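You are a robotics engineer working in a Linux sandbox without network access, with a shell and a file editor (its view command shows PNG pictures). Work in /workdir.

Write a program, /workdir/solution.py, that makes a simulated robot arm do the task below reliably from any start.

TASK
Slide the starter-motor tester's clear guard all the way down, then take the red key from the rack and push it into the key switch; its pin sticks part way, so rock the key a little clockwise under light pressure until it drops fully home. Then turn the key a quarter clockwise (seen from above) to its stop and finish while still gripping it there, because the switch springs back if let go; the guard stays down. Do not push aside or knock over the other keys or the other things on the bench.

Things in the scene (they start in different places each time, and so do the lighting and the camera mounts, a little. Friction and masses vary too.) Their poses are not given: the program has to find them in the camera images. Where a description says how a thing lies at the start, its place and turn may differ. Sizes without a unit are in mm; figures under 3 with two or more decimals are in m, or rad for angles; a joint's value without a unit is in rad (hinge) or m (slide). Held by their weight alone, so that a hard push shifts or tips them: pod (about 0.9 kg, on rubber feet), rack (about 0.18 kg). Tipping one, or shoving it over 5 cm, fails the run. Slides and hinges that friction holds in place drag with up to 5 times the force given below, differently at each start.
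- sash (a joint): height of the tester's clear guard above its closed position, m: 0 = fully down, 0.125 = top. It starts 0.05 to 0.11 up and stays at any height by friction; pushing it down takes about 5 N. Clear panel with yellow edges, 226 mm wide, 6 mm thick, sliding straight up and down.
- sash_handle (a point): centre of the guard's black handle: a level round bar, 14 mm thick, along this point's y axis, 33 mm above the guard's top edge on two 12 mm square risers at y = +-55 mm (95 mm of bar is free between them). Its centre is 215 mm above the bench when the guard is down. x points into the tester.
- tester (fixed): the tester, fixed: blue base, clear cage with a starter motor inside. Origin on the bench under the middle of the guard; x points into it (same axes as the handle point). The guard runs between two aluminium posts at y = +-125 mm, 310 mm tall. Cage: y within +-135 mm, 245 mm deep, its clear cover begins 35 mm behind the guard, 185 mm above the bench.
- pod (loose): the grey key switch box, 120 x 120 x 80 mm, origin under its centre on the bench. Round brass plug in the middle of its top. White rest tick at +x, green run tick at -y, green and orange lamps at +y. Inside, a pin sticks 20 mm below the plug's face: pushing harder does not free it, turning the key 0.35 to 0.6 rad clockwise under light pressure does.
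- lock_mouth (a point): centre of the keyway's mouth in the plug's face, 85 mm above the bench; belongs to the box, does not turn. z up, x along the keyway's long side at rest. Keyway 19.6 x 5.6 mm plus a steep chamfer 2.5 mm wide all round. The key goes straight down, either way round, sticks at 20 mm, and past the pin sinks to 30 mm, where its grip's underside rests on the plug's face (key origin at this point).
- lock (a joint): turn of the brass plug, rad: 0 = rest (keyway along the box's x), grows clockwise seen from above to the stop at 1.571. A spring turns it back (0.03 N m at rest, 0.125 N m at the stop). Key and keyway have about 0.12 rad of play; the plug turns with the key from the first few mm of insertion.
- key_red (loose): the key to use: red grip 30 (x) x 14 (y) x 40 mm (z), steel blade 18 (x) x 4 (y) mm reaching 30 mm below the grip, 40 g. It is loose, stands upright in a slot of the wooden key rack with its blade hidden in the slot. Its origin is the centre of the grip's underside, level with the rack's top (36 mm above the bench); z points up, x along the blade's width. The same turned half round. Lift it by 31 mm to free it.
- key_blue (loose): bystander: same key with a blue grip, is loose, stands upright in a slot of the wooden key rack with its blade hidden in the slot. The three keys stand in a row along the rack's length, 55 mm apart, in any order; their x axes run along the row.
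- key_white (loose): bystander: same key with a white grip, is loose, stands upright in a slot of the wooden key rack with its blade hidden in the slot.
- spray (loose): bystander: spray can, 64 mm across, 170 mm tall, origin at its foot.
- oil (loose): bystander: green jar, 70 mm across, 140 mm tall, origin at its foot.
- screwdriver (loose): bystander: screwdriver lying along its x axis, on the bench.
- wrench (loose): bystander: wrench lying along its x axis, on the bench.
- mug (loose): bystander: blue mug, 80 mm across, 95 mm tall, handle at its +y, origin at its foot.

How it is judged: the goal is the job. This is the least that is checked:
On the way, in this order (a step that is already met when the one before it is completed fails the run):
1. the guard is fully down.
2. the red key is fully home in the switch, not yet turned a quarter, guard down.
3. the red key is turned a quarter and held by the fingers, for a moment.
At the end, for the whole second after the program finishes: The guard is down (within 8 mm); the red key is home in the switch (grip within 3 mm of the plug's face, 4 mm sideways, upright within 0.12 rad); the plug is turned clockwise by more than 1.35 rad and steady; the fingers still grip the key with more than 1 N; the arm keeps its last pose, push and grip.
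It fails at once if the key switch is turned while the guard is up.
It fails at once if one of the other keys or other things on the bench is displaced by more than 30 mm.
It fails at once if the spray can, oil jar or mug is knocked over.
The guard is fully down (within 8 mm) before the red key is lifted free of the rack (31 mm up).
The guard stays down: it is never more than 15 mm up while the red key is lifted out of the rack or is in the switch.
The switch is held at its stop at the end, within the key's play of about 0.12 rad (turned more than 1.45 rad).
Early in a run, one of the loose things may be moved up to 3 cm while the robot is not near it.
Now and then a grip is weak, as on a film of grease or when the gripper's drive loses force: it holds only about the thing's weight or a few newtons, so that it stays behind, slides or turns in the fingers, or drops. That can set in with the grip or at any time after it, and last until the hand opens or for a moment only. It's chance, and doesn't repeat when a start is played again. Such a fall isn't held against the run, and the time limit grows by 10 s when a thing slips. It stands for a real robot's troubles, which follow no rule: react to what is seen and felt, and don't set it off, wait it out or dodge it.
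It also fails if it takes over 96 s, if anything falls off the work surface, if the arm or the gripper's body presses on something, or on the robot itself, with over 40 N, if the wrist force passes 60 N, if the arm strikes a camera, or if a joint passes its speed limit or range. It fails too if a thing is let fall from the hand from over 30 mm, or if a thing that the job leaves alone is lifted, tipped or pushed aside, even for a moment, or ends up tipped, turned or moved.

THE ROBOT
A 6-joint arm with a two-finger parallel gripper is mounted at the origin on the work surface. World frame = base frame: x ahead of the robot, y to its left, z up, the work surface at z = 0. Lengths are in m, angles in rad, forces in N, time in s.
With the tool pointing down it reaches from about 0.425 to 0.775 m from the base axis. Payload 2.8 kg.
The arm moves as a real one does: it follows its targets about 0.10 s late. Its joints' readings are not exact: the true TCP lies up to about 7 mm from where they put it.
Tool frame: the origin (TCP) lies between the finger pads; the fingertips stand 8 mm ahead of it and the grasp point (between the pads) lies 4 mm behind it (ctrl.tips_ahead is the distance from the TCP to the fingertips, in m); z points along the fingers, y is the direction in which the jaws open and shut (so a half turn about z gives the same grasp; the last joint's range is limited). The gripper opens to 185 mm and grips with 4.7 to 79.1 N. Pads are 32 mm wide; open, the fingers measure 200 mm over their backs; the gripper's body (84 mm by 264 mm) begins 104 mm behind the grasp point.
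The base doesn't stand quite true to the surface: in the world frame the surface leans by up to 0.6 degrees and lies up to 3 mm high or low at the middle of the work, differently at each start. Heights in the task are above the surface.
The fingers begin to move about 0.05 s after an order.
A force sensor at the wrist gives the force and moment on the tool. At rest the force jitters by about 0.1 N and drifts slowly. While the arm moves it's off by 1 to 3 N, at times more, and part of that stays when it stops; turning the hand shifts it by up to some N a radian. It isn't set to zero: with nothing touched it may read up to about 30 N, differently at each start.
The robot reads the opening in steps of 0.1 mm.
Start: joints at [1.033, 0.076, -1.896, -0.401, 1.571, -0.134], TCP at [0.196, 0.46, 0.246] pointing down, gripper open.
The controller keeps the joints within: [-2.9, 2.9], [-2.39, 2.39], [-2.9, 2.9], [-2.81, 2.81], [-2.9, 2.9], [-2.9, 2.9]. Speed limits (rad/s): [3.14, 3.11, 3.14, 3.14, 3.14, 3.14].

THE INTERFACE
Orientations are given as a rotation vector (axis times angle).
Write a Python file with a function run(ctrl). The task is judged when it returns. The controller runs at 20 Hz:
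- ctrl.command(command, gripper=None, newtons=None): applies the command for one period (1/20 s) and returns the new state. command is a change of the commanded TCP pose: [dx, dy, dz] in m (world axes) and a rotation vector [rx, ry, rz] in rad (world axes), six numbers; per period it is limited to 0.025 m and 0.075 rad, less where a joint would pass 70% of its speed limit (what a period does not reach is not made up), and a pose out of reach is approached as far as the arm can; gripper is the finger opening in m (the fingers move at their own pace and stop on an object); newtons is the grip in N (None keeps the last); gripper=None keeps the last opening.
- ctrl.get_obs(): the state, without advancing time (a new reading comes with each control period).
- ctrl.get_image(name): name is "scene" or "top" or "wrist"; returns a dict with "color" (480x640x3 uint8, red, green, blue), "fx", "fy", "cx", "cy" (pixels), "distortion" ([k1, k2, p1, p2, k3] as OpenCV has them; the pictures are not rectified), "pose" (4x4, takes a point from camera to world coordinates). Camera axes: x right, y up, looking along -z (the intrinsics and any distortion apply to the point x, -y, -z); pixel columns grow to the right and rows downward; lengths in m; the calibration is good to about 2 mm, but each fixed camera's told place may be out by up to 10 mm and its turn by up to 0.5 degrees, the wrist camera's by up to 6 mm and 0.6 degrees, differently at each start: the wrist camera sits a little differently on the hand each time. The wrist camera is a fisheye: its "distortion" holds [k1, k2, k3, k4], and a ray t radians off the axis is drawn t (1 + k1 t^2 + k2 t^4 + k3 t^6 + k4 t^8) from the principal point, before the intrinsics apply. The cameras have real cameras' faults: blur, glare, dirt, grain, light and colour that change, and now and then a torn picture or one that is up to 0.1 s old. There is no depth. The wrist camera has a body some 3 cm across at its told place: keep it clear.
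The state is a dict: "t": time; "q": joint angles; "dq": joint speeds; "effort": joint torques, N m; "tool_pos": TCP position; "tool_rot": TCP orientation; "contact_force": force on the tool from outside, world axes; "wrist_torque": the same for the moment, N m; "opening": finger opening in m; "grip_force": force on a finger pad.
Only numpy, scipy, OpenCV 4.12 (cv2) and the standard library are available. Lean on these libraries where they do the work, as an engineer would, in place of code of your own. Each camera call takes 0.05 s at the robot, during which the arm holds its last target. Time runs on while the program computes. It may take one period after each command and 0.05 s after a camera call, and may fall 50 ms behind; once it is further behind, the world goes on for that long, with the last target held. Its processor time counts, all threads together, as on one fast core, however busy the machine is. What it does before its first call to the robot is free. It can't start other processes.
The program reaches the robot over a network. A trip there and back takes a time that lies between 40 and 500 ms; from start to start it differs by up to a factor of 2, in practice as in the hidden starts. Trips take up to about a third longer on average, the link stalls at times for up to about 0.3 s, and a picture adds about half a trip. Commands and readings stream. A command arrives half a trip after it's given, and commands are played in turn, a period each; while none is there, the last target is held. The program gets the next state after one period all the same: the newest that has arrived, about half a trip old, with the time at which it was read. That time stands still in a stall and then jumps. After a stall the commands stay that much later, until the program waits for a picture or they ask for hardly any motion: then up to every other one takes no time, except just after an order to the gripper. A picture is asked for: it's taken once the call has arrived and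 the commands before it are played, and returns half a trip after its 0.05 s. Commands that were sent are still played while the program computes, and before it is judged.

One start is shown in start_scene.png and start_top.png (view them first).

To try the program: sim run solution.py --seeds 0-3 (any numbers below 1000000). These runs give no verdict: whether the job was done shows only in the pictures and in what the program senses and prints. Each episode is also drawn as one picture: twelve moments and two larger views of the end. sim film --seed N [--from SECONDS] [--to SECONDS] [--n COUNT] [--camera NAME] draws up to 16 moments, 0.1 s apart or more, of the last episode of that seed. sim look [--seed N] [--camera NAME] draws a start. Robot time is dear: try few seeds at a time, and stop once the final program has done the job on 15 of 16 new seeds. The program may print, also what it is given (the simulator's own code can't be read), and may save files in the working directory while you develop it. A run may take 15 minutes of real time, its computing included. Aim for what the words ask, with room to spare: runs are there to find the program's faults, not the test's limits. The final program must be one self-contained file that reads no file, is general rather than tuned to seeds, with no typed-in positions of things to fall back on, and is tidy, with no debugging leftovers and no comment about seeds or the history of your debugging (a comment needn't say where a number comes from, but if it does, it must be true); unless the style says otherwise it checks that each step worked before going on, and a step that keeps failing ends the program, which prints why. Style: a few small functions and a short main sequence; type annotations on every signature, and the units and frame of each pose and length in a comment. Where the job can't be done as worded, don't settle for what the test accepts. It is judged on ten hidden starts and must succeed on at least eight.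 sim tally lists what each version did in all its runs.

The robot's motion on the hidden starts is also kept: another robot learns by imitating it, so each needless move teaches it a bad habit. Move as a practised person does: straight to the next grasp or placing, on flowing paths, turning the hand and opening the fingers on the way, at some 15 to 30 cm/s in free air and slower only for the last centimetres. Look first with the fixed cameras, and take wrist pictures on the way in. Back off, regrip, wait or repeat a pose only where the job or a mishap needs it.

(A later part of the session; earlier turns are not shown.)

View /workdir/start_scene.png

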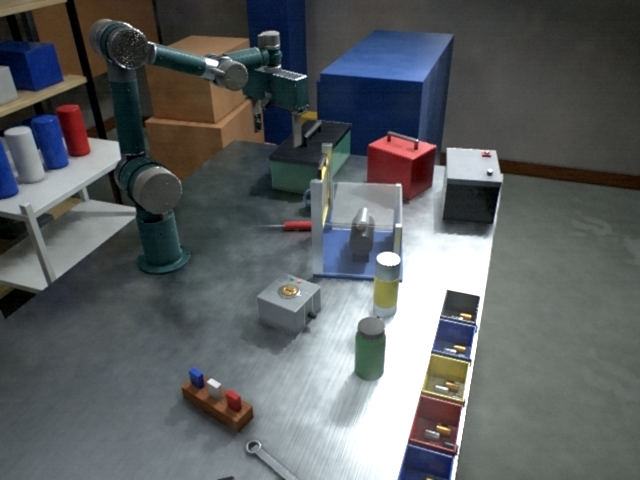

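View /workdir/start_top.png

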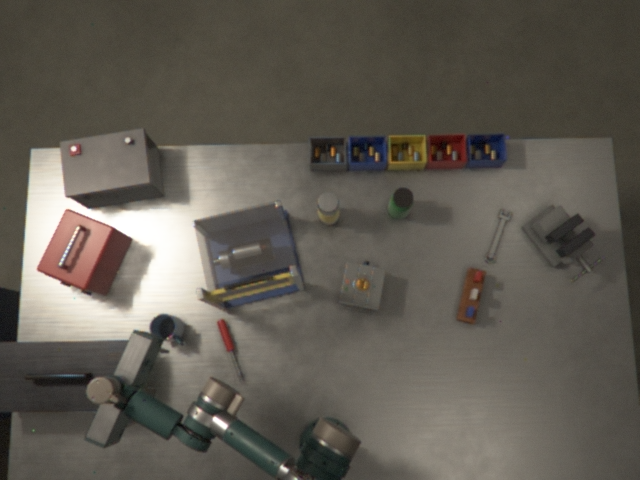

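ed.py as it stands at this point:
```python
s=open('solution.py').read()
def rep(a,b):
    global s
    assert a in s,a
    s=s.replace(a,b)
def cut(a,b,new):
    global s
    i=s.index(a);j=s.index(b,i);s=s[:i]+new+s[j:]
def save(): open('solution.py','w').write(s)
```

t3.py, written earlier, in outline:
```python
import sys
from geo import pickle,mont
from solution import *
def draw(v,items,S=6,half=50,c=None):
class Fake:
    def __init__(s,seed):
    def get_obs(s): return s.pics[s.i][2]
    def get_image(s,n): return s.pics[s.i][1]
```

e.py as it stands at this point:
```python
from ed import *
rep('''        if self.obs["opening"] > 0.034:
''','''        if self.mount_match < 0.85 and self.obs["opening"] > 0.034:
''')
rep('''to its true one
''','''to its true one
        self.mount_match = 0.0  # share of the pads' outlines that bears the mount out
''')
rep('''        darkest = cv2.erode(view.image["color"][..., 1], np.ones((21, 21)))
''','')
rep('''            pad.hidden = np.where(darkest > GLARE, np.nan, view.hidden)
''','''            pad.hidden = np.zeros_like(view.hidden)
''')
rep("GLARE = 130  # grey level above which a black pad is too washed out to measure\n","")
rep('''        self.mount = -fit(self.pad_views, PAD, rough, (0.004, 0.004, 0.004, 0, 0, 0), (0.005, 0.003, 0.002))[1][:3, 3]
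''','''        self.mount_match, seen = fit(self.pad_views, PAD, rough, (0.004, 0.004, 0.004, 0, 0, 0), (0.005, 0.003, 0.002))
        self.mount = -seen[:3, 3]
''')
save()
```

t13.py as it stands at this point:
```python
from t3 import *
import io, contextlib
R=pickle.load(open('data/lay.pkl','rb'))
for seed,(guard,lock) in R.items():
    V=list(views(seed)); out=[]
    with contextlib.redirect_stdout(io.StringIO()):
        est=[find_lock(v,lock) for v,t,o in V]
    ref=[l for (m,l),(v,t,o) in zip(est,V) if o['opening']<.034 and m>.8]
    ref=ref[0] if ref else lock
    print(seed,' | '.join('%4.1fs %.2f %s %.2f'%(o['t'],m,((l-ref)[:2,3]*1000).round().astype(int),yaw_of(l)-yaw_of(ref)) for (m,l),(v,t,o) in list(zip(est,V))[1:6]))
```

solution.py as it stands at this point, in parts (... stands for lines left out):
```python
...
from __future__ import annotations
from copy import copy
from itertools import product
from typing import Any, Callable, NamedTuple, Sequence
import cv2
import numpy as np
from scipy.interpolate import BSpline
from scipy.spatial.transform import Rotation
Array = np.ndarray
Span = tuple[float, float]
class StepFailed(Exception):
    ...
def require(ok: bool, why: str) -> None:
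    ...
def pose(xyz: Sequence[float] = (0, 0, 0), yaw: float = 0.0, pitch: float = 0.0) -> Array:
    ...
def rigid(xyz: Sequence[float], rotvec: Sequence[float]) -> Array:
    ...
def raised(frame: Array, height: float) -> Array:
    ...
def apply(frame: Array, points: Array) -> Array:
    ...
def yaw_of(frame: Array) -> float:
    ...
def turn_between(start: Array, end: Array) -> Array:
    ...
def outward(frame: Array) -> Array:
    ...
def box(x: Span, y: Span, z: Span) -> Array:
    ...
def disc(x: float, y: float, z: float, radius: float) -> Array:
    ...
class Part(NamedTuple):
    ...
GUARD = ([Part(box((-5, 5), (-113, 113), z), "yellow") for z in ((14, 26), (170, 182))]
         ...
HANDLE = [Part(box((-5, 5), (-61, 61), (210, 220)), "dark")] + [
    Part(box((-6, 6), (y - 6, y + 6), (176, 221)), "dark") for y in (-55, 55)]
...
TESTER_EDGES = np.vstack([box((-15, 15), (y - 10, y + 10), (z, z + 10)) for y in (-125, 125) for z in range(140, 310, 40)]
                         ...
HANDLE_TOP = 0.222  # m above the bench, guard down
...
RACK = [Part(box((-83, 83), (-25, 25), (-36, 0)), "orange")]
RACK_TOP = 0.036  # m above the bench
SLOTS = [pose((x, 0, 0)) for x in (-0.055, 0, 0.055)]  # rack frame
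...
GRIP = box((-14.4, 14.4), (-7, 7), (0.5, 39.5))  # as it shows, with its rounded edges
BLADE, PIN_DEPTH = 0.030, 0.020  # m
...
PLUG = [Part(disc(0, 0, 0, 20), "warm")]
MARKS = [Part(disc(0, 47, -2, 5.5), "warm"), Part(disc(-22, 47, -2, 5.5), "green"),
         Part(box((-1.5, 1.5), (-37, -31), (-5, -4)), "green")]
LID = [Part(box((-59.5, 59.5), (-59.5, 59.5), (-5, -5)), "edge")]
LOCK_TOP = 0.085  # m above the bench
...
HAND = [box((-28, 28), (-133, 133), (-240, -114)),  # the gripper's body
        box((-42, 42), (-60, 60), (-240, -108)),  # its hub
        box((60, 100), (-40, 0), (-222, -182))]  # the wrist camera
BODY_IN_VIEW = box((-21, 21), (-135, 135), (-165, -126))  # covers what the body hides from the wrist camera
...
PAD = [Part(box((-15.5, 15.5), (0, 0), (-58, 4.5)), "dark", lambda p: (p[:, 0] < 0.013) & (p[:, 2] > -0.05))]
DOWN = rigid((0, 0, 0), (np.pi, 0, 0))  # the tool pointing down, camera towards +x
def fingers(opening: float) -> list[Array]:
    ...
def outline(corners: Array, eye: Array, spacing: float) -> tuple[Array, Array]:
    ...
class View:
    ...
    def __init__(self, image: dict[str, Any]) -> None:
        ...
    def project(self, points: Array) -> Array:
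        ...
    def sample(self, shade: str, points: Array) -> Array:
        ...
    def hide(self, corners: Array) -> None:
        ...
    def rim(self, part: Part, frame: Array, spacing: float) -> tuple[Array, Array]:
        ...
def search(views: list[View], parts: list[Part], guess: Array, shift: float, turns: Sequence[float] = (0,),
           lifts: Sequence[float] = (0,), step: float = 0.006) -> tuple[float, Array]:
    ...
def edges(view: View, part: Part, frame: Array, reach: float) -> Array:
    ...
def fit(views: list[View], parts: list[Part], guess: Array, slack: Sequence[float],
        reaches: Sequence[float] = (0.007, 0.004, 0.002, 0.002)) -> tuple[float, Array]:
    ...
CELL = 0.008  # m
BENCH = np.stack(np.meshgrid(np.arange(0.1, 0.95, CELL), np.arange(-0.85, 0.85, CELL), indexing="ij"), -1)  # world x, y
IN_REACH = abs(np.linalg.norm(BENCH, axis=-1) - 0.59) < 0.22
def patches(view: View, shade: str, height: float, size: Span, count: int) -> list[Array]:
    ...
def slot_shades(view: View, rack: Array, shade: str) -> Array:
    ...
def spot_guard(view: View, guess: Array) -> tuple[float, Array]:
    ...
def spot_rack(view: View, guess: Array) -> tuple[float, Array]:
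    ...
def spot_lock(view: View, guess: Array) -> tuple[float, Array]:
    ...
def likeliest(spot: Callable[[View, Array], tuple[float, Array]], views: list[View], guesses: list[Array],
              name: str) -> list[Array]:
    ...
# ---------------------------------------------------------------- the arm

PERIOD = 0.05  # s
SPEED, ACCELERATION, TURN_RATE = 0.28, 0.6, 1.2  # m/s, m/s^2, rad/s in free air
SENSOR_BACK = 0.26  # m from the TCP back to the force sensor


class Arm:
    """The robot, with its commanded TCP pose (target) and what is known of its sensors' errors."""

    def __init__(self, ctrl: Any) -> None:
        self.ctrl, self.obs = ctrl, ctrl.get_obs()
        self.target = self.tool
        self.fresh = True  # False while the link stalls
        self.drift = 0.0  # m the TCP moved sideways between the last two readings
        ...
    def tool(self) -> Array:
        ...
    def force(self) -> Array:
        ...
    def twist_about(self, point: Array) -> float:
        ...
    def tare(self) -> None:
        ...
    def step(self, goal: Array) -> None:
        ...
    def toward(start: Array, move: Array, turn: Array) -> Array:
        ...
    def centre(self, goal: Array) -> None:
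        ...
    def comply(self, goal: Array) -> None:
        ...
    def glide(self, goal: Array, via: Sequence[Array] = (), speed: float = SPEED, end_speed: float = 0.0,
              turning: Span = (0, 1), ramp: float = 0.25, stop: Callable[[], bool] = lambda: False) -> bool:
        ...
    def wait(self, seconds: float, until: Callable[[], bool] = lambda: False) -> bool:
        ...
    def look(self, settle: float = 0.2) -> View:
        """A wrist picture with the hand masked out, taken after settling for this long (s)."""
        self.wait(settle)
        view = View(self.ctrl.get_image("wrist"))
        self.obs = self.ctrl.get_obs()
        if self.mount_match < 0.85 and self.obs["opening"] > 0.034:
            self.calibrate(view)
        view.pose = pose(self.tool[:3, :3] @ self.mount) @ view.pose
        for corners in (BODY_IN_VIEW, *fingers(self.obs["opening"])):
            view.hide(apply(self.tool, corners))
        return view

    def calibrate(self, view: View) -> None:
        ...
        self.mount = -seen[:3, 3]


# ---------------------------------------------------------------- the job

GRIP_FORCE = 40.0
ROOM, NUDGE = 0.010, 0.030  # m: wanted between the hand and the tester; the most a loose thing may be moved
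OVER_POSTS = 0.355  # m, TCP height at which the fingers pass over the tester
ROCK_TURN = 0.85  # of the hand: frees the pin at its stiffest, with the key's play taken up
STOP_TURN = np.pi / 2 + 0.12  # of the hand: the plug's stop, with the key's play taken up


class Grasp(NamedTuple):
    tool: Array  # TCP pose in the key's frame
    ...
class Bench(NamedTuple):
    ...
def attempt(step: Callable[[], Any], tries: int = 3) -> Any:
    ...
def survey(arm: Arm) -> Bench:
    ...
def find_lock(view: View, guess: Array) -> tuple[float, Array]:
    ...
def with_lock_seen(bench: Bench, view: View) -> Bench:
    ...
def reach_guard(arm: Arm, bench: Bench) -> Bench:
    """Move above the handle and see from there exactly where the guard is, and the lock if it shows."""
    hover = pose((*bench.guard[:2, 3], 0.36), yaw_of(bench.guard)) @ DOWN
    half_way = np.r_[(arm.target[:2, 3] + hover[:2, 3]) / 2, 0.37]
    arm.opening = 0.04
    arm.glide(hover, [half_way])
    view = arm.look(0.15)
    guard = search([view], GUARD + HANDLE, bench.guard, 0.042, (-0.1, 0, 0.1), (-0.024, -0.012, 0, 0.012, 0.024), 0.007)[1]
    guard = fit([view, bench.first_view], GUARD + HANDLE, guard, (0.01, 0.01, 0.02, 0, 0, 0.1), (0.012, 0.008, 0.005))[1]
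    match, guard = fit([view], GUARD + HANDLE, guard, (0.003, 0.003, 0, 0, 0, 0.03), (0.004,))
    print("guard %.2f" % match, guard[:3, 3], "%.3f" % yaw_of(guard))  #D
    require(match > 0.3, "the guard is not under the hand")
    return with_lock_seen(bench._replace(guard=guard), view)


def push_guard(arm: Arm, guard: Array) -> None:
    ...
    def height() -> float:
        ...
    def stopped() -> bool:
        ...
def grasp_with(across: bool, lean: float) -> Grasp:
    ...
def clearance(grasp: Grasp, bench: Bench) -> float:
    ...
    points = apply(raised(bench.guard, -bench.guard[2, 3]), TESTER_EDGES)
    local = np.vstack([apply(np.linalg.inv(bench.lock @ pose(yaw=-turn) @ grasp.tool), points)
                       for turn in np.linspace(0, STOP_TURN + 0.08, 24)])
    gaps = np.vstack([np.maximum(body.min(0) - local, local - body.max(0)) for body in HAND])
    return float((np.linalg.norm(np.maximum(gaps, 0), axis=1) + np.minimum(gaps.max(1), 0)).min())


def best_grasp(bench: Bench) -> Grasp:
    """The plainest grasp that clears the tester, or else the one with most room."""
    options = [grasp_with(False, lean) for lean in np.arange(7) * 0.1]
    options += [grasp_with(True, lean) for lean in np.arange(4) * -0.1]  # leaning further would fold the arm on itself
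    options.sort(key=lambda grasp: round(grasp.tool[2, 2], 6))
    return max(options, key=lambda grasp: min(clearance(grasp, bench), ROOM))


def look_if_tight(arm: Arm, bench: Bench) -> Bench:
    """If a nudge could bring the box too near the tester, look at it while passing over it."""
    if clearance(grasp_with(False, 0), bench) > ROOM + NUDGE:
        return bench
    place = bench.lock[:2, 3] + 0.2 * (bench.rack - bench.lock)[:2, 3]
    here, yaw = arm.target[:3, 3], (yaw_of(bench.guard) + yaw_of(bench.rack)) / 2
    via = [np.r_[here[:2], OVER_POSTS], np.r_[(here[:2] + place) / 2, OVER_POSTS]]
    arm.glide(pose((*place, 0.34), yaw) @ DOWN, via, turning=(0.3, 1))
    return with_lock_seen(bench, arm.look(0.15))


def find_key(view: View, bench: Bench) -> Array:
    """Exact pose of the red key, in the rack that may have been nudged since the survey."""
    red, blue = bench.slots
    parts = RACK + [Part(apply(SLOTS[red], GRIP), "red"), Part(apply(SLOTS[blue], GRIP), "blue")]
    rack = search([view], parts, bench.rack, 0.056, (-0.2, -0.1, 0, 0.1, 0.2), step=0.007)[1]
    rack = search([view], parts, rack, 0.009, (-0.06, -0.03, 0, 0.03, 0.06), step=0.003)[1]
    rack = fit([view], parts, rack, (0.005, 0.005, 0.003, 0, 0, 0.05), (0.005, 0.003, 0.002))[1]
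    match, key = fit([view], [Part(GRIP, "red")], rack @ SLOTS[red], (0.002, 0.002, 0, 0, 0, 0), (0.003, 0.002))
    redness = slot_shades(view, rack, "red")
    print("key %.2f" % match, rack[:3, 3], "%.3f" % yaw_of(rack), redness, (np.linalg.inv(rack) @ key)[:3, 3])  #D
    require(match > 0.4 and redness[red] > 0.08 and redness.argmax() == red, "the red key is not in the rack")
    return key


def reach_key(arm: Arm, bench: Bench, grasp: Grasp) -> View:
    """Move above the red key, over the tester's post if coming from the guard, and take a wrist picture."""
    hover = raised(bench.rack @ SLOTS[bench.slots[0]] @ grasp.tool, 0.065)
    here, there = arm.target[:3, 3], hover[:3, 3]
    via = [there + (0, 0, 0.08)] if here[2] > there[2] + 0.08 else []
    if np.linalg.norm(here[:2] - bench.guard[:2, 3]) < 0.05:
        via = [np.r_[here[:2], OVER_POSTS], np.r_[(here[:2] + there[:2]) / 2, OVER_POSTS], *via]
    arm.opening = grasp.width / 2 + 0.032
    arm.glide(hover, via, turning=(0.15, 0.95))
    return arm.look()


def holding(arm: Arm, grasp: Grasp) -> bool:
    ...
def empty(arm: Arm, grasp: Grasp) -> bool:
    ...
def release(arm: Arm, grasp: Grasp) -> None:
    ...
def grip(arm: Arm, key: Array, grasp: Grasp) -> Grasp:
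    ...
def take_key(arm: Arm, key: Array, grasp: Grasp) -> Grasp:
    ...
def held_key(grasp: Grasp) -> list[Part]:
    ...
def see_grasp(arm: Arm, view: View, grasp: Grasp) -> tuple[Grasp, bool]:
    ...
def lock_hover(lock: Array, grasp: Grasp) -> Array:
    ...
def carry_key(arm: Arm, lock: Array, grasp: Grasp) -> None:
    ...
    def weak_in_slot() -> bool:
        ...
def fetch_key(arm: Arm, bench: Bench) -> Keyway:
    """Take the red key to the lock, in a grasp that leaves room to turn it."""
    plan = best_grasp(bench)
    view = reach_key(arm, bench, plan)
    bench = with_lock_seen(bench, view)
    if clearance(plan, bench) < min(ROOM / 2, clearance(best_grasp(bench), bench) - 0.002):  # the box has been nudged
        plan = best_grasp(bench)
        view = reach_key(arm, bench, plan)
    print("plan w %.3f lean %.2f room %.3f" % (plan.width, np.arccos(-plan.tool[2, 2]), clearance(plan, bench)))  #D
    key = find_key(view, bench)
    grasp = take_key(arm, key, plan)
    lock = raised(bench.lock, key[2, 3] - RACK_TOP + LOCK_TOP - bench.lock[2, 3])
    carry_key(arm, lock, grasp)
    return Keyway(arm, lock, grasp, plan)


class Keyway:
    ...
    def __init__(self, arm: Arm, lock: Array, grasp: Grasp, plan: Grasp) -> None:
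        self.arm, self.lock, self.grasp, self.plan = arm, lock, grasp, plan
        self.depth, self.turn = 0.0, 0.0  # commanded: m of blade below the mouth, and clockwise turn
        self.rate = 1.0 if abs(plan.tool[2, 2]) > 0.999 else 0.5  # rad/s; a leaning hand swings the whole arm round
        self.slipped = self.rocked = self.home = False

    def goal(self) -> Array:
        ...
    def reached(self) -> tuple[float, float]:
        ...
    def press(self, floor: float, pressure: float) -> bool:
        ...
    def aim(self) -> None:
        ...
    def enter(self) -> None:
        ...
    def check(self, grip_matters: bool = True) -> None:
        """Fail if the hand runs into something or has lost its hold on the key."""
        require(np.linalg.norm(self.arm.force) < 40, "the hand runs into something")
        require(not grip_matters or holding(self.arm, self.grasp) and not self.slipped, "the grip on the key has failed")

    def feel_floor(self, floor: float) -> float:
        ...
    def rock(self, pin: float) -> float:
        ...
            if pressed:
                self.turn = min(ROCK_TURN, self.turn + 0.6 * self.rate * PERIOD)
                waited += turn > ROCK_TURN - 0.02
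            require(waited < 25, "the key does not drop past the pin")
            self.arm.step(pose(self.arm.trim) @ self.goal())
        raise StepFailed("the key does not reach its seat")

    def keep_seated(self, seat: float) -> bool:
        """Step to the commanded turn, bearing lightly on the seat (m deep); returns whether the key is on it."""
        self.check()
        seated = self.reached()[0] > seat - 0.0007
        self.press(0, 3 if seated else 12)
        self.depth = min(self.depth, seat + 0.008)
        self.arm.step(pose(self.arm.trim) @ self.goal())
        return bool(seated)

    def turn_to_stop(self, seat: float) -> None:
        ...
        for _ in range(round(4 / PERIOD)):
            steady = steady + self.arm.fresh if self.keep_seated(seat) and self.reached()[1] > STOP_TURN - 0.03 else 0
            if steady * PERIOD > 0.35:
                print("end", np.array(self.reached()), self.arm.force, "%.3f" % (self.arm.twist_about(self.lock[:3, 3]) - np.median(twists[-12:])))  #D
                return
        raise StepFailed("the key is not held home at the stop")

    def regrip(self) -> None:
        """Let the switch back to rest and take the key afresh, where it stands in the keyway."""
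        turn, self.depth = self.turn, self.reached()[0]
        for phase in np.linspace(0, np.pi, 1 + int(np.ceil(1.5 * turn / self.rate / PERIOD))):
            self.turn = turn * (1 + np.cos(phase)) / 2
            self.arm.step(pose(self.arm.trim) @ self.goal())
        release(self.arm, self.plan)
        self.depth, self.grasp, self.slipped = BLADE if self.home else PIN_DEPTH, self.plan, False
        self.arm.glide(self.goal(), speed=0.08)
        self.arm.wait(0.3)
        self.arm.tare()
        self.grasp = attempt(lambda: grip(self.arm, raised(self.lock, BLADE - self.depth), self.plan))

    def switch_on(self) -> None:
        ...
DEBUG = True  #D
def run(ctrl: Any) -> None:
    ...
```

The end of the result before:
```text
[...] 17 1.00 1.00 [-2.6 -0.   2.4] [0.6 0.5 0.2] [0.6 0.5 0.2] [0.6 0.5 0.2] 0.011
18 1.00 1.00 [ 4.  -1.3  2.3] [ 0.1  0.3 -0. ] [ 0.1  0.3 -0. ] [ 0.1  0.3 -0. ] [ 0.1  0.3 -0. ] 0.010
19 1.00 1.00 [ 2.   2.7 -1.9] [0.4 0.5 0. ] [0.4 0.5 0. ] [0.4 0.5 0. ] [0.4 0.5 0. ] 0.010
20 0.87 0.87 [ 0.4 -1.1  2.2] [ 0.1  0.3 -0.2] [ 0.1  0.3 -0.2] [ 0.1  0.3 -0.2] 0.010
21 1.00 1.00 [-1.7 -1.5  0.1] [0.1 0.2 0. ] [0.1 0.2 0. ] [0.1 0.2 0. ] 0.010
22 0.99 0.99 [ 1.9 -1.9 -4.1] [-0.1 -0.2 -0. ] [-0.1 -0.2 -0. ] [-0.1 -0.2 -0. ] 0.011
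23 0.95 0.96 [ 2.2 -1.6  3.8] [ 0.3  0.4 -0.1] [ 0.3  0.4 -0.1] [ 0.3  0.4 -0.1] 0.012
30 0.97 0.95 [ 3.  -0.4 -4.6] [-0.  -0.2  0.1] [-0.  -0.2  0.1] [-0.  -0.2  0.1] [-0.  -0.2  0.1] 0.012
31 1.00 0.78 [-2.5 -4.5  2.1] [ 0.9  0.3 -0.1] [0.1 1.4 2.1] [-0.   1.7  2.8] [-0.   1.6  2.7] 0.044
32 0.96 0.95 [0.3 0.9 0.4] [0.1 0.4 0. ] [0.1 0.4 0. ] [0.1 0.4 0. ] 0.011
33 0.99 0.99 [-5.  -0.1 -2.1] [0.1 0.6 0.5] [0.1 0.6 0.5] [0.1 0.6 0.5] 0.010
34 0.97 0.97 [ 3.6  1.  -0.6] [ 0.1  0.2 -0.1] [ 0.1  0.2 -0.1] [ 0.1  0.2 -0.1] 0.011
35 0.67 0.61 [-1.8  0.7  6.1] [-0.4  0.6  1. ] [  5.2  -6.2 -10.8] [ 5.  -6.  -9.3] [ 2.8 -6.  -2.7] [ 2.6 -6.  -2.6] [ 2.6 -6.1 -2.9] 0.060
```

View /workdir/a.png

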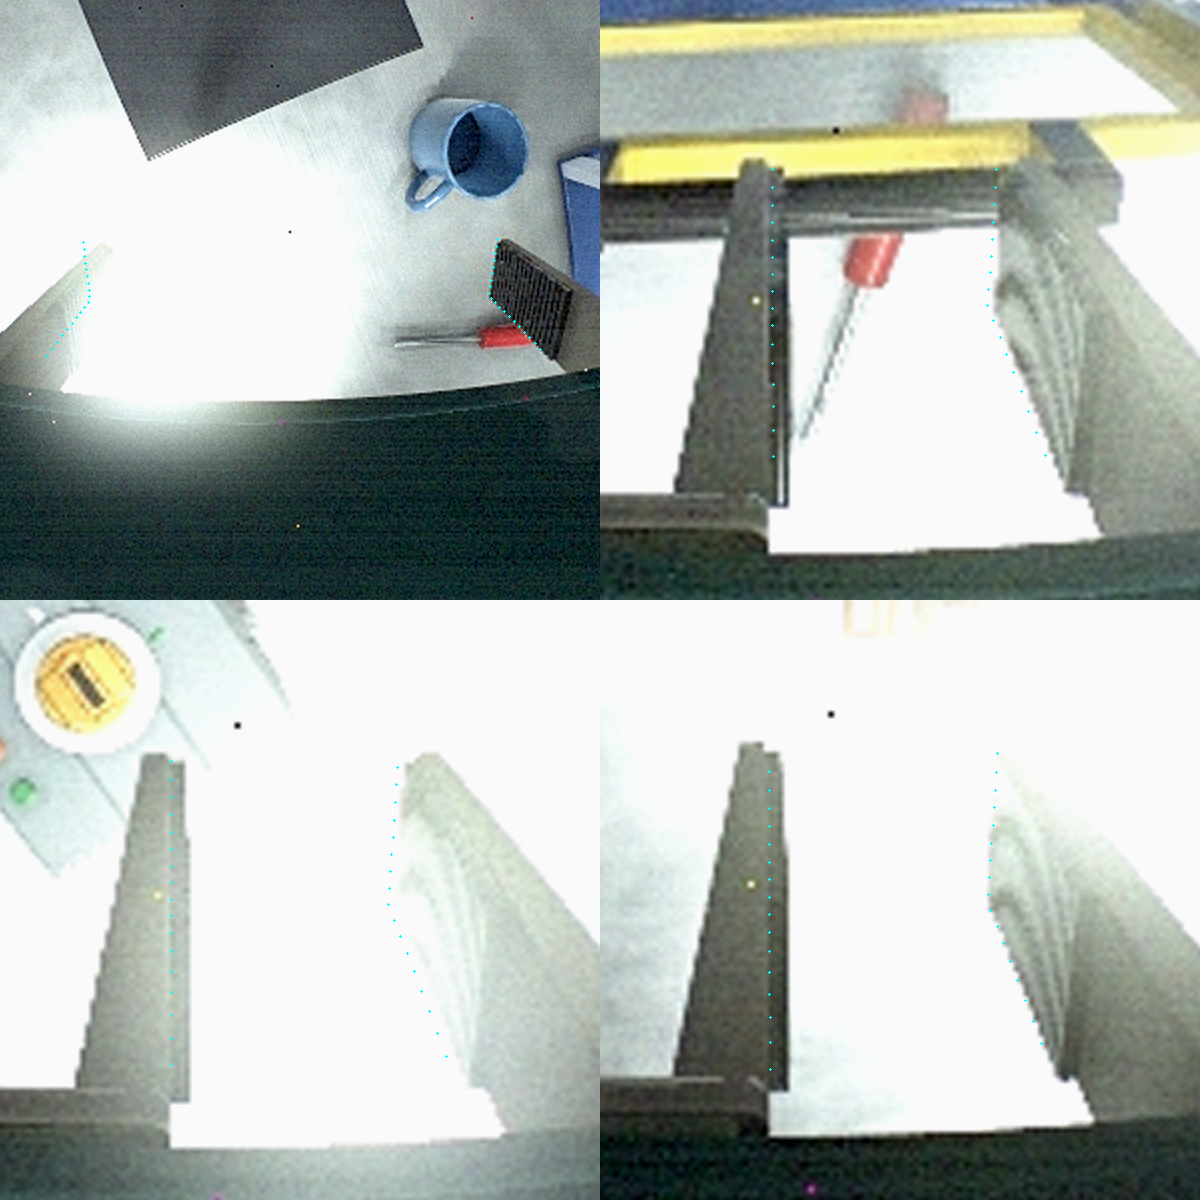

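```bash
cd /workdir && cat > e.py <<'E'
from ed import *
rep('self.obs["opening"] > 0.034:','self.obs["opening"] > 0.06:')
rep("    arm.opening = 0.04\n","    arm.opening = 0.07\n")
rep('''        self.obs = self.ctrl.get_obs()
        if self.mount''','''        self.obs = self.ctrl.get_obs()
        if np.linalg.norm((self.target - self.tool)[:3, 3]) > 0.015:  # the controller cut a move short
            self.target = self.tool
        if self.mount''')
rep('''class Arm:
''','''def within_reach(tool: Array) -> bool:
    """Whether the arm takes this TCP pose with its elbow neither straight nor folded shut."""
    shoulder, side, wrist_link, hand = 0.264, 0.067, 0.212, 0.272  # m: height, sideways offset and two link lengths
    wrist = apply(tool, np.array([0, 0, -hand]))
    radius = np.sqrt(wrist[:2] @ wrist[:2] - side ** 2)
    heading = np.arctan2(wrist[1], wrist[0]) - np.arctan2(side, radius)
    slope = np.arctan2(tool[:2, 2] @ (np.cos(heading), np.sin(heading)), -tool[2, 2])
    return 0.145 < np.hypot(radius - wrist_link * np.cos(slope), wrist[2] - shoulder - wrist_link * np.sin(slope)) < 0.615


class Arm:
''')
cut("def best_grasp(","def look_if_tight(",'''def best_grasp(bench: Bench) -> Grasp:
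    """The plainest reachable grasp that clears the tester, or else the one with most room."""
    key = bench.rack @ SLOTS[bench.slots[0]]
    places = [key, raised(key, KEY_HOVER), raised(bench.lock, 2 * BLADE), bench.lock @ pose(yaw=-STOP_TURN)]
    options = [grasp_with(across, -lean if across else lean) for lean in np.arange(7) * 0.1 for across in (False, True)
               if not across or lean < 0.35]  # leaning further towards the base, the hand could meet the arm
    options[1:] = [grasp for grasp in options[1:] if all(within_reach(place @ grasp.tool) for place in places)]
    return max(options, key=lambda grasp: min(clearance(grasp, bench), ROOM))


''')
rep("@ grasp.tool, 0.065)","@ grasp.tool, KEY_HOVER)")
rep("OVER_POSTS = 0.355","KEY_HOVER = 0.065  # m above the grasp, where the rack is looked at\nOVER_POSTS = 0.355")
rep("redness[red] > 0.08 and redness.argmax() == red, \"the red key is not in the rack\")\n    return key\n",'''redness[red] > 0.08 and redness.argmax() == red, "the red key is not to be seen in the rack")
    return key


def see_key(arm: Arm, view: View, bench: Bench) -> Array:
    """Exact pose of the red key; if glare washes it out, it is looked at from either side."""
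    for sideways in (0.045, -0.09):  # m, tool frame
        try:
            return find_key(view, bench)
        except StepFailed as why:
            print(f"looking again: {why}")
            arm.glide(arm.target @ pose((-0.015, sideways, -0.005)))
            view = arm.look()
    return find_key(view, bench)
''')
rep("    key = find_key(view, bench)\n","    key = see_key(arm, view, bench)\n")
rep('''        require(np.linalg.norm(self.arm.force) < 40, "the hand runs into something")''','''        require(np.linalg.norm(self.arm.force[:2]) < 28 and self.arm.force[2] < 45, "the hand runs into something")''')
cut("    def keep_seated(","    def regrip(",'''    def bear(self, seat: float, pressure: float) -> bool:
        """Step to the commanded turn, pressing on the seat (m deep); returns whether the key rests on it."""
        self.check()
        gap = seat - self.reached()[0]
        pressed = self.press(0, pressure if gap < 0.0007 else pressure + 6)
        self.depth = min(self.depth, seat + 0.008)
        self.arm.step(pose(self.arm.trim) @ self.goal())
        return pressed and gap < 0.002

    def turn_to_stop(self, seat: float) -> None:
        """Turn on until the stop is felt, or certainly reached, and check that the key is held on its seat (m deep)."""
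        rate, twists, steady = 0.0, [], 0
        self.depth -= 0.002 if self.leaning else 0.0007  # the joints' friction makes the hand dip as the turn begins
        while self.turn < STOP_TURN + 0.08:
            rate = min(rate + 4 * self.rate * PERIOD, np.clip(4 * (STOP_TURN - self.turn), 0.12, self.rate))  # rad/s
            self.turn += rate * PERIOD * (self.arm.fresh or rate > 0.2)
            self.bear(seat, 6 if self.turn > 1.3 else -2)
            twists.append(self.arm.twist_about(self.lock[:3, 3]))
            if self.reached()[1] > STOP_TURN - 0.02 and twists[-1] > np.median(twists[-12:]) + 0.06:
                break
        print("stop %.3f %.3f t %.1f" % (self.reached()[1], self.turn, self.arm.obs["t"]), self.arm.force, "%.3f" % (twists[-1] - np.median(twists[-12:])))  #D
        for _ in range(round(4 / PERIOD)):
            steady += self.bear(seat, 6) and self.arm.fresh and self.reached()[1] > STOP_TURN - 0.03
            if steady * PERIOD > 0.35:
                print("end", np.array(self.reached()), self.arm.force, "%.3f" % (self.arm.twist_about(self.lock[:3, 3]) - np.median(twists[-12:])))  #D
                return
        raise StepFailed("the key is not held home at the stop")

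''')
rep('''        self.rate = 1.0 if abs(plan.tool[2, 2]) > 0.999 else 0.5  # rad/s; a leaning hand swings the whole arm round
''','''        self.leaning = plan.tool[2, 2] > -0.999
        self.rate = 0.5 if self.leaning else 1.0  # rad/s; a leaning hand swings the whole arm round
''')
save()
E
python3 e.py; python3 - <<'E'
from t3 import *
R=pickle.load(open('data/lay.pkl','rb'))
print(np.sort([np.linalg.norm(g[:2,3]) for g,l in R.values()]).round(3))
print(np.sort([np.linalg.norm(l[:2,3]) for g,l in R.values()]).round(3))
# shifts of things between pictures
for seed in (6,32,11,30):
    f=Fake(seed); T=[p for p in f.pics if p[0]=='top']; print(seed,[round(p[2]['t'],1) for p in T])
ims=[]
for seed in (6,32,30):
    f=Fake(seed); T=[p for p in f.pics if p[0]=='top']
    a,b=[cv2.GaussianBlur(T[i][1]['color'].astype(np.float32),(0,0),.7) for i in (0,-1)]
    a*=np.median(b/(a+1),axis=(0,1))
    ims.append(np.hstack([b[...,::-1],np.clip(128+3*(b-a),0,255)[...,::-1]]).astype(np.uint8))
cv2.imwrite('a.png',np.vstack(ims))
E
```

View /workdir/a.png

```text
[0.52  0.521 0.527 0.532 0.559 0.56  0.562 0.566 0.574 0.574 0.582 0.585 0.596 0.602 0.608 0.617 0.622 0.622 0.622 0.622 0.623 0.635 0.64  0.649 0.666 0.667
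 0.669 0.677 0.69  0.711]
[0.42  0.435 0.443 0.452 0.452 0.464 0.472 0.487 0.488 0.498 0.498 0.5   0.506 0.51  0.516 0.52  0.521 0.522 0.534 0.535 0.548 0.554 0.555 0.556 0.568 0.611
 0.627 0.628 0.653 0.67 ]
6 [0.2, 1.4, 4.8, 11.5, 14.5, 19.8, 29.1]
32 [0.2, 1.2, 4.7, 14.0, 18.8, 32.6]
11 [0.2, 1.2, 4.8, 12.8, 16.8, 21.3, 32.4]
30 [0.2, 1.2, 4.3, 11.9, 14.7, 19.7, 35.4]
```

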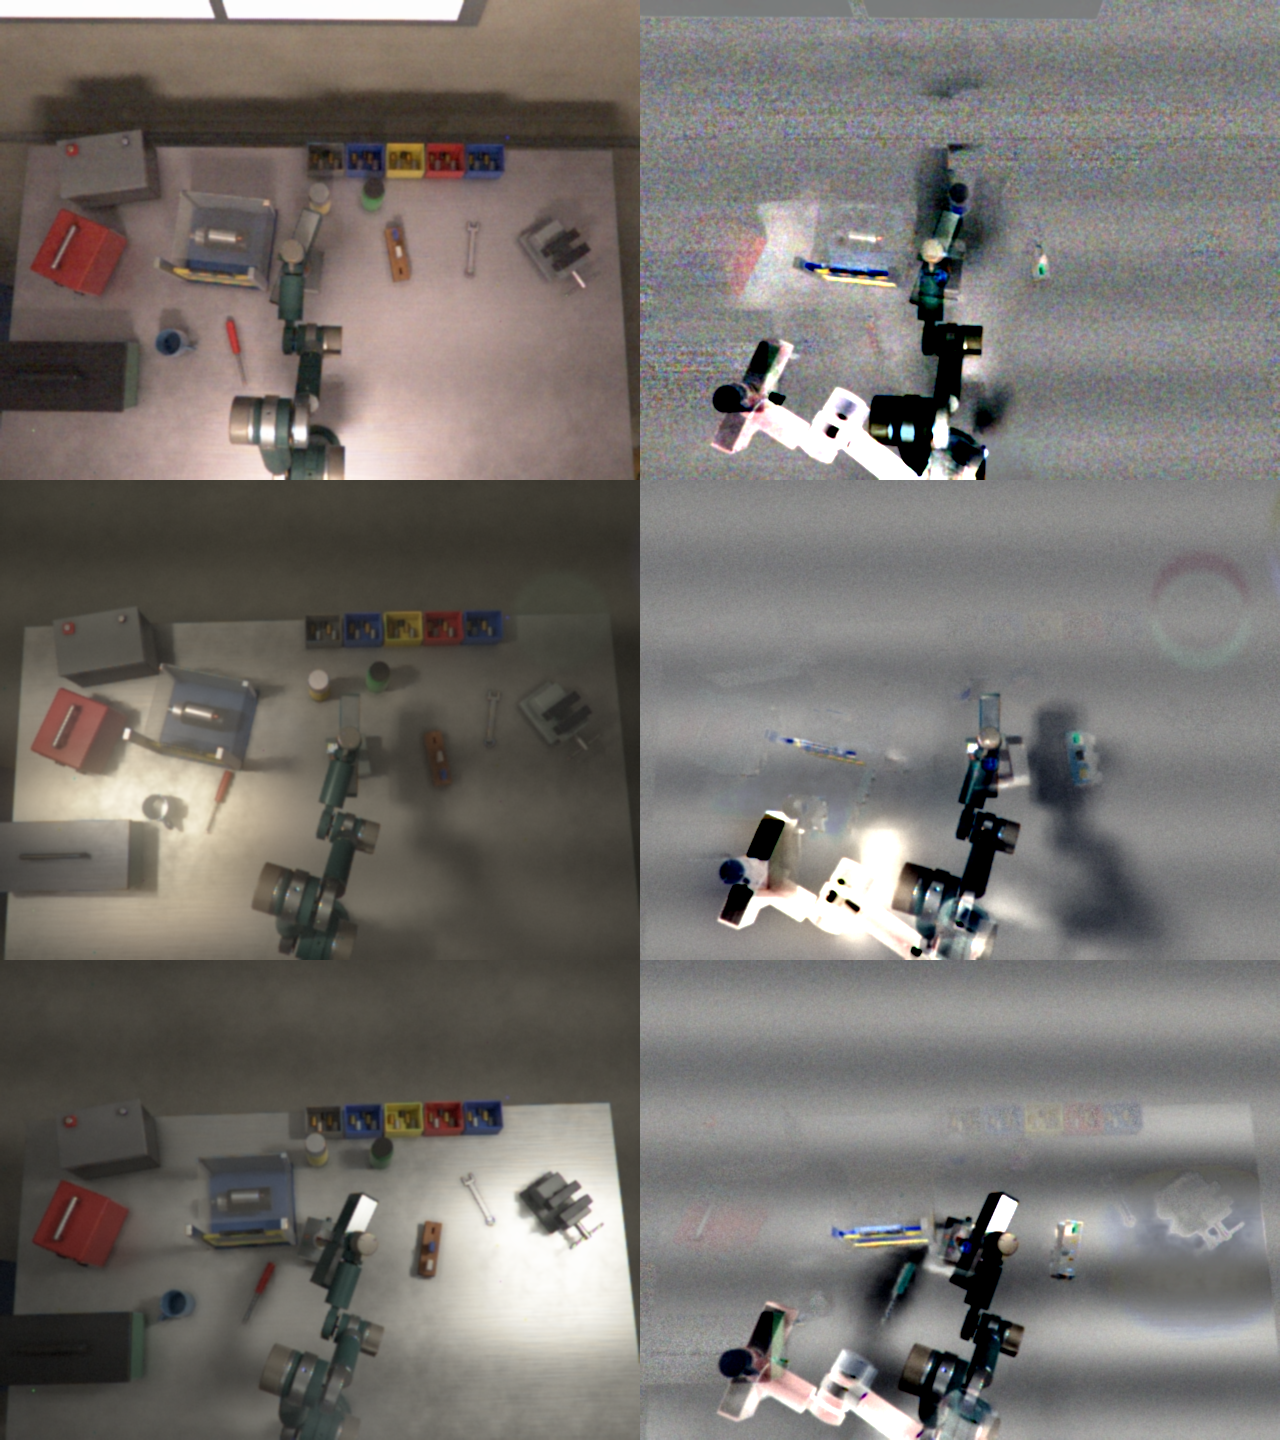

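```bash
cd /workdir && cat > t16.py <<'E'
from t3 import *
import io,contextlib
ims=[]
for seed in map(int,sys.argv[1:]):
    f=Fake(seed); 
    class F2(Fake):
        def get_image(s,n): return [p for p in s.pics if p[0]==n][0][1]
    with contextlib.redirect_stdout(io.StringIO()): b=survey(Arm(F2(seed)))
    red,blue=b.slots
    parts=RACK+[Part(apply(SLOTS[blue],GRIP),'blue')]
    for cam in ('top','scene'):
      T=[p for p in f.pics if p[0]==cam];out=[];r0=None
      for p in T:
        v=View(p[1]);r=spot_rack(v,b.rack)[1] if r0 is None else r0
        r=fit([v],parts,r,(.01,.01,0,0,0,.1),(.008,.006,.004,.004))[1]
        if r0 is None:r0=r
        out.append('%.0fs %s %.3f'%(p[2]['t'],((np.linalg.inv(r0)@r)[:2,3]*1000).round(1),yaw_of(r)-yaw_of(r0)))
      print(seed,cam,' | '.join(out))
      ims+=[draw(View(p[1]),[(RACK,r0)],S=5,half=40) for p in (T[0],T[-1])]
cv2.imwrite('a.png',mont(ims,4))
E
python3 t16.py 6 11 30 32
```

View /workdir/a.png

```text
6 top 0s [0. 0.] 0.000 | 1s [ 0.1 -0.4] -0.002 | 5s [-0.4 -0.3] 0.002 | 12s [ 1.1 -0.5] 0.002 | 15s [-2.2  2.2] -0.031 | 20s [-1.3  0.1] -0.001 | 29s [-1.4  0. ] -0.000
6 scene 1s [0. 0.] 0.000 | 2s [0.7 0. ] 0.001 | 5s [-0.2  0.1] 0.003 | 12s [ 1.2 -0.3] 0.003 | 15s [-0.9 -0.8] -0.002 | 20s [-0.5  0.5] -0.004 | 30s [-0.4  0.7] -0.003
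11 top 0s [0. 0.] 0.000 | 1s [-0.   0.1] -0.003 | 5s [0.  0.2] -0.004 | 13s [1.2 1.1] 0.019 | 17s [0.3 0.6] -0.011 | 21s [-1.1  2. ] -0.019 | 32s [-0.1  1.9] -0.001
11 scene 1s [0. 0.] 0.000 | 2s [-0. -0.] 0.000 | 5s [ 0.  -0.2] -0.000 | 13s [-0.  -0.1] -0.001 | 17s [ 0.  -0.1] 0.000 | 22s [-0.4  1.8] -0.002 | 33s [-0.3  1.9] -0.001
30 top 0s [0. 0.] 0.000 | 1s [0.1 0.1] 0.002 | 4s [0.2 0.1] 0.001 | 12s [-0.1 -0.2] -0.001 | 15s [ 2.7 -0.9] 0.002 | 20s [-3.7  0.5] 0.015 | 35s [-3.8  0.4] 0.016
30 scene 1s [0. 0.] 0.000 | 1s [-0.   0.4] -0.002 | 5s [-0.1  0.5] -0.004 | 12s [0.1 0.1] -0.004 | 15s [-0.4  0.6] -0.013 | 20s [-1.6  1.2] 0.013 | 36s [-2.   1.6] 0.015
32 top 0s [0. 0.] 0.000 | 1s [ 0.2 -0.7] -0.015 | 5s [-0.  -0.4] -0.012 | 14s [ 0.1 -0.1] -0.003 | 19s [-1.   0.2] -0.015 | 33s [-0.9 -0.1] -0.003
32 scene 1s [0. 0.] 0.000 | 2s [-0.1  0. ] -0.002 | 5s [-0.3 -0. ] -0.001 | 14s [-0.  0.] -0.000 | 19s [-1.3  1.1] 0.012 | 33s [-3.4  0.9] 0.017
```

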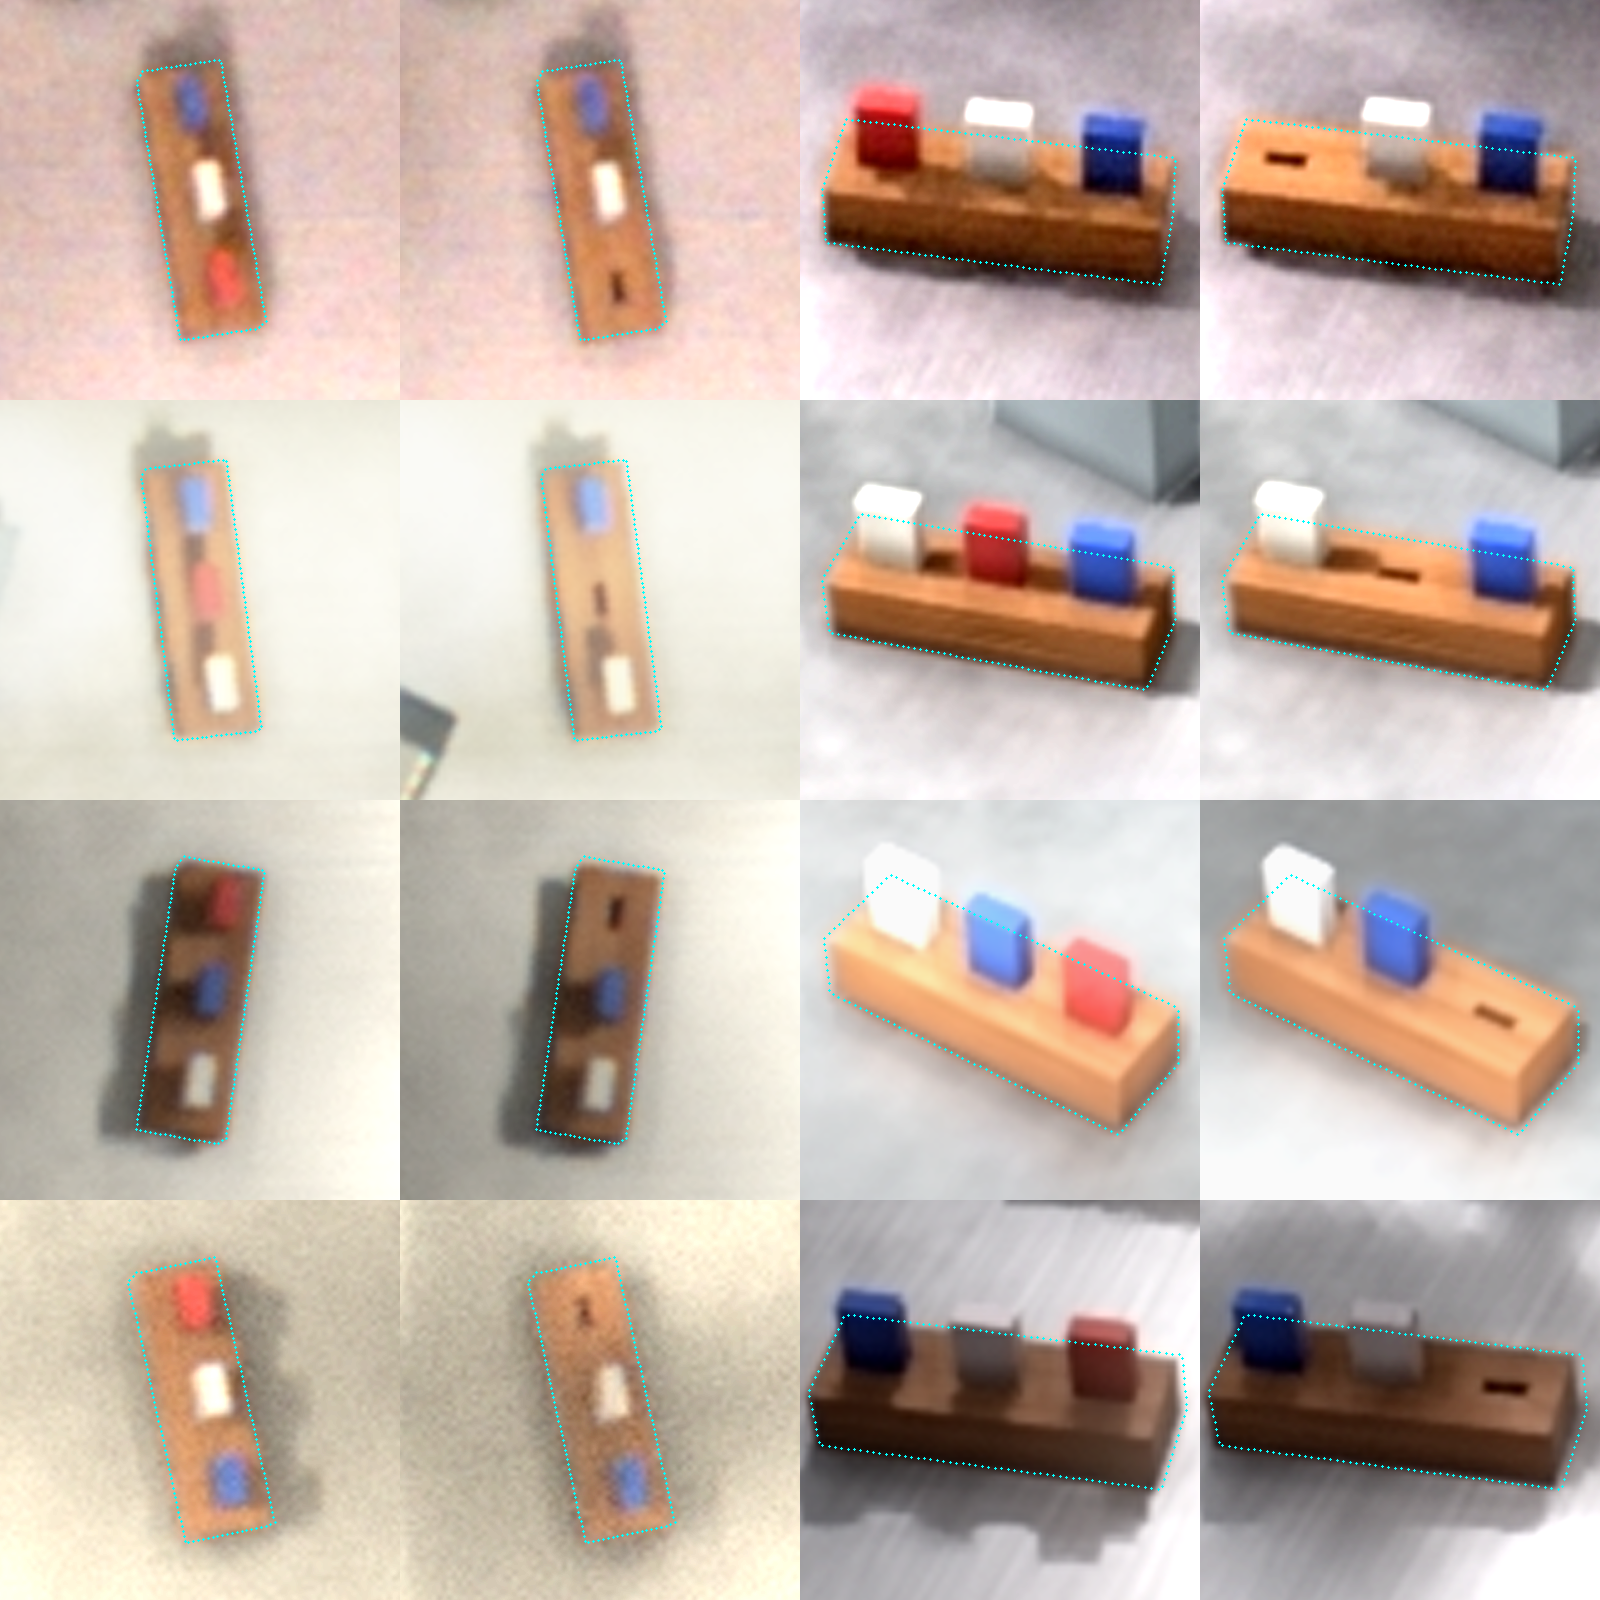

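```bash
cd /workdir && cat > t17.py <<'E'
from t3 import *
for seed in (6,11,30,32,10,18,34,16,17,20,21,22,12,14,8):
    L=Fake(seed).log
    i=next(k for k,l in enumerate(L) if l[2]['grip_force']>24 and l[2]['opening']<.032)
    p0=L[i][2]['tool_pos'];r=p0[:2]/np.linalg.norm(p0[:2]);M=np.array([r,[-r[1],r[0]]])
    P=np.array([l[2]['tool_pos']-p0 for l in L[i:i+45]]);k=np.argmax(P[:,2]>.04);P=P[:k+1]
    z=np.maximum.accumulate(P[:,2]);d=P[:,:2]@M.T*1000
    hs=[.001,.004,.01,.02,.03]
    print(seed,'r %.2f'%np.linalg.norm(p0[:2]),'rad',np.interp(hs,z,d[:,0]).round(1),'tan',np.interp(hs,z,d[:,1]).round(1))
E
python3 t17.py
```

```text
6 r 0.60 rad [-0.8 -3.1 -2.3 -2.4 -2.2] tan [0.1 0.4 0.2 0.3 0.2]
11 r 0.49 rad [-2.3 -4.1 -3.6 -2.9 -2.7] tan [0.6 1.1 0.9 0.7 0.7]
30 r 0.64 rad [-2.8 -3.5 -3.1 -1.9 -1.3] tan [0.1 0.2 0.1 0.1 0.1]
32 r 0.64 rad [-2.1 -3.4 -3.5 -2.5 -2. ] tan [0.2 0.4 0.4 0.3 0.2]
10 r 0.70 rad [-2.1 -3.1 -3.3 -2.3 -1.6] tan [0.2 0.3 0.3 0.2 0.2]
18 r 0.66 rad [-1.8 -3.3 -3.5 -2.5 -1.9] tan [0.2 0.3 0.4 0.3 0.2]
34 r 0.71 rad [-2.2 -3.3 -3.3 -2.3 -1.5] tan [0.2 0.3 0.3 0.2 0.1]
16 r 0.56 rad [-1.7 -3.1 -3.4 -2.6 -2.4] tan [0.2 0.4 0.4 0.3 0.3]
17 r 0.69 rad [-2.  -3.3 -3.5 -2.1 -1.2] tan [0.2 0.4 0.4 0.2 0.2]
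20 r 0.57 rad [-1.9 -3.5 -3.7 -3.  -2.8] tan [0.2 0.4 0.4 0.4 0.3]
21 r 0.60 rad [-2.1 -3.3 -3.6 -2.7 -2.4] tan [0.2 0.4 0.4 0.3 0.3]
22 r 0.65 rad [-2.  -3.2 -3.4 -2.4 -1.8] tan [0.2 0.3 0.3 0.2 0.2]
12 r 0.54 rad [-2.  -3.6 -3.6 -2.9 -2.8] tan [0.3 0.5 0.5 0.4 0.4]
14 r 0.50 rad [-2.2 -3.9 -3.8 -3.4 -3.4] tan [0.3 0.5 0.5 0.5 0.5]
8 r 0.52 rad [-2.2 -3.3 -3.9 -3.5 -3.4] tan [1.  1.1 1.2 1.1 1.1]
```

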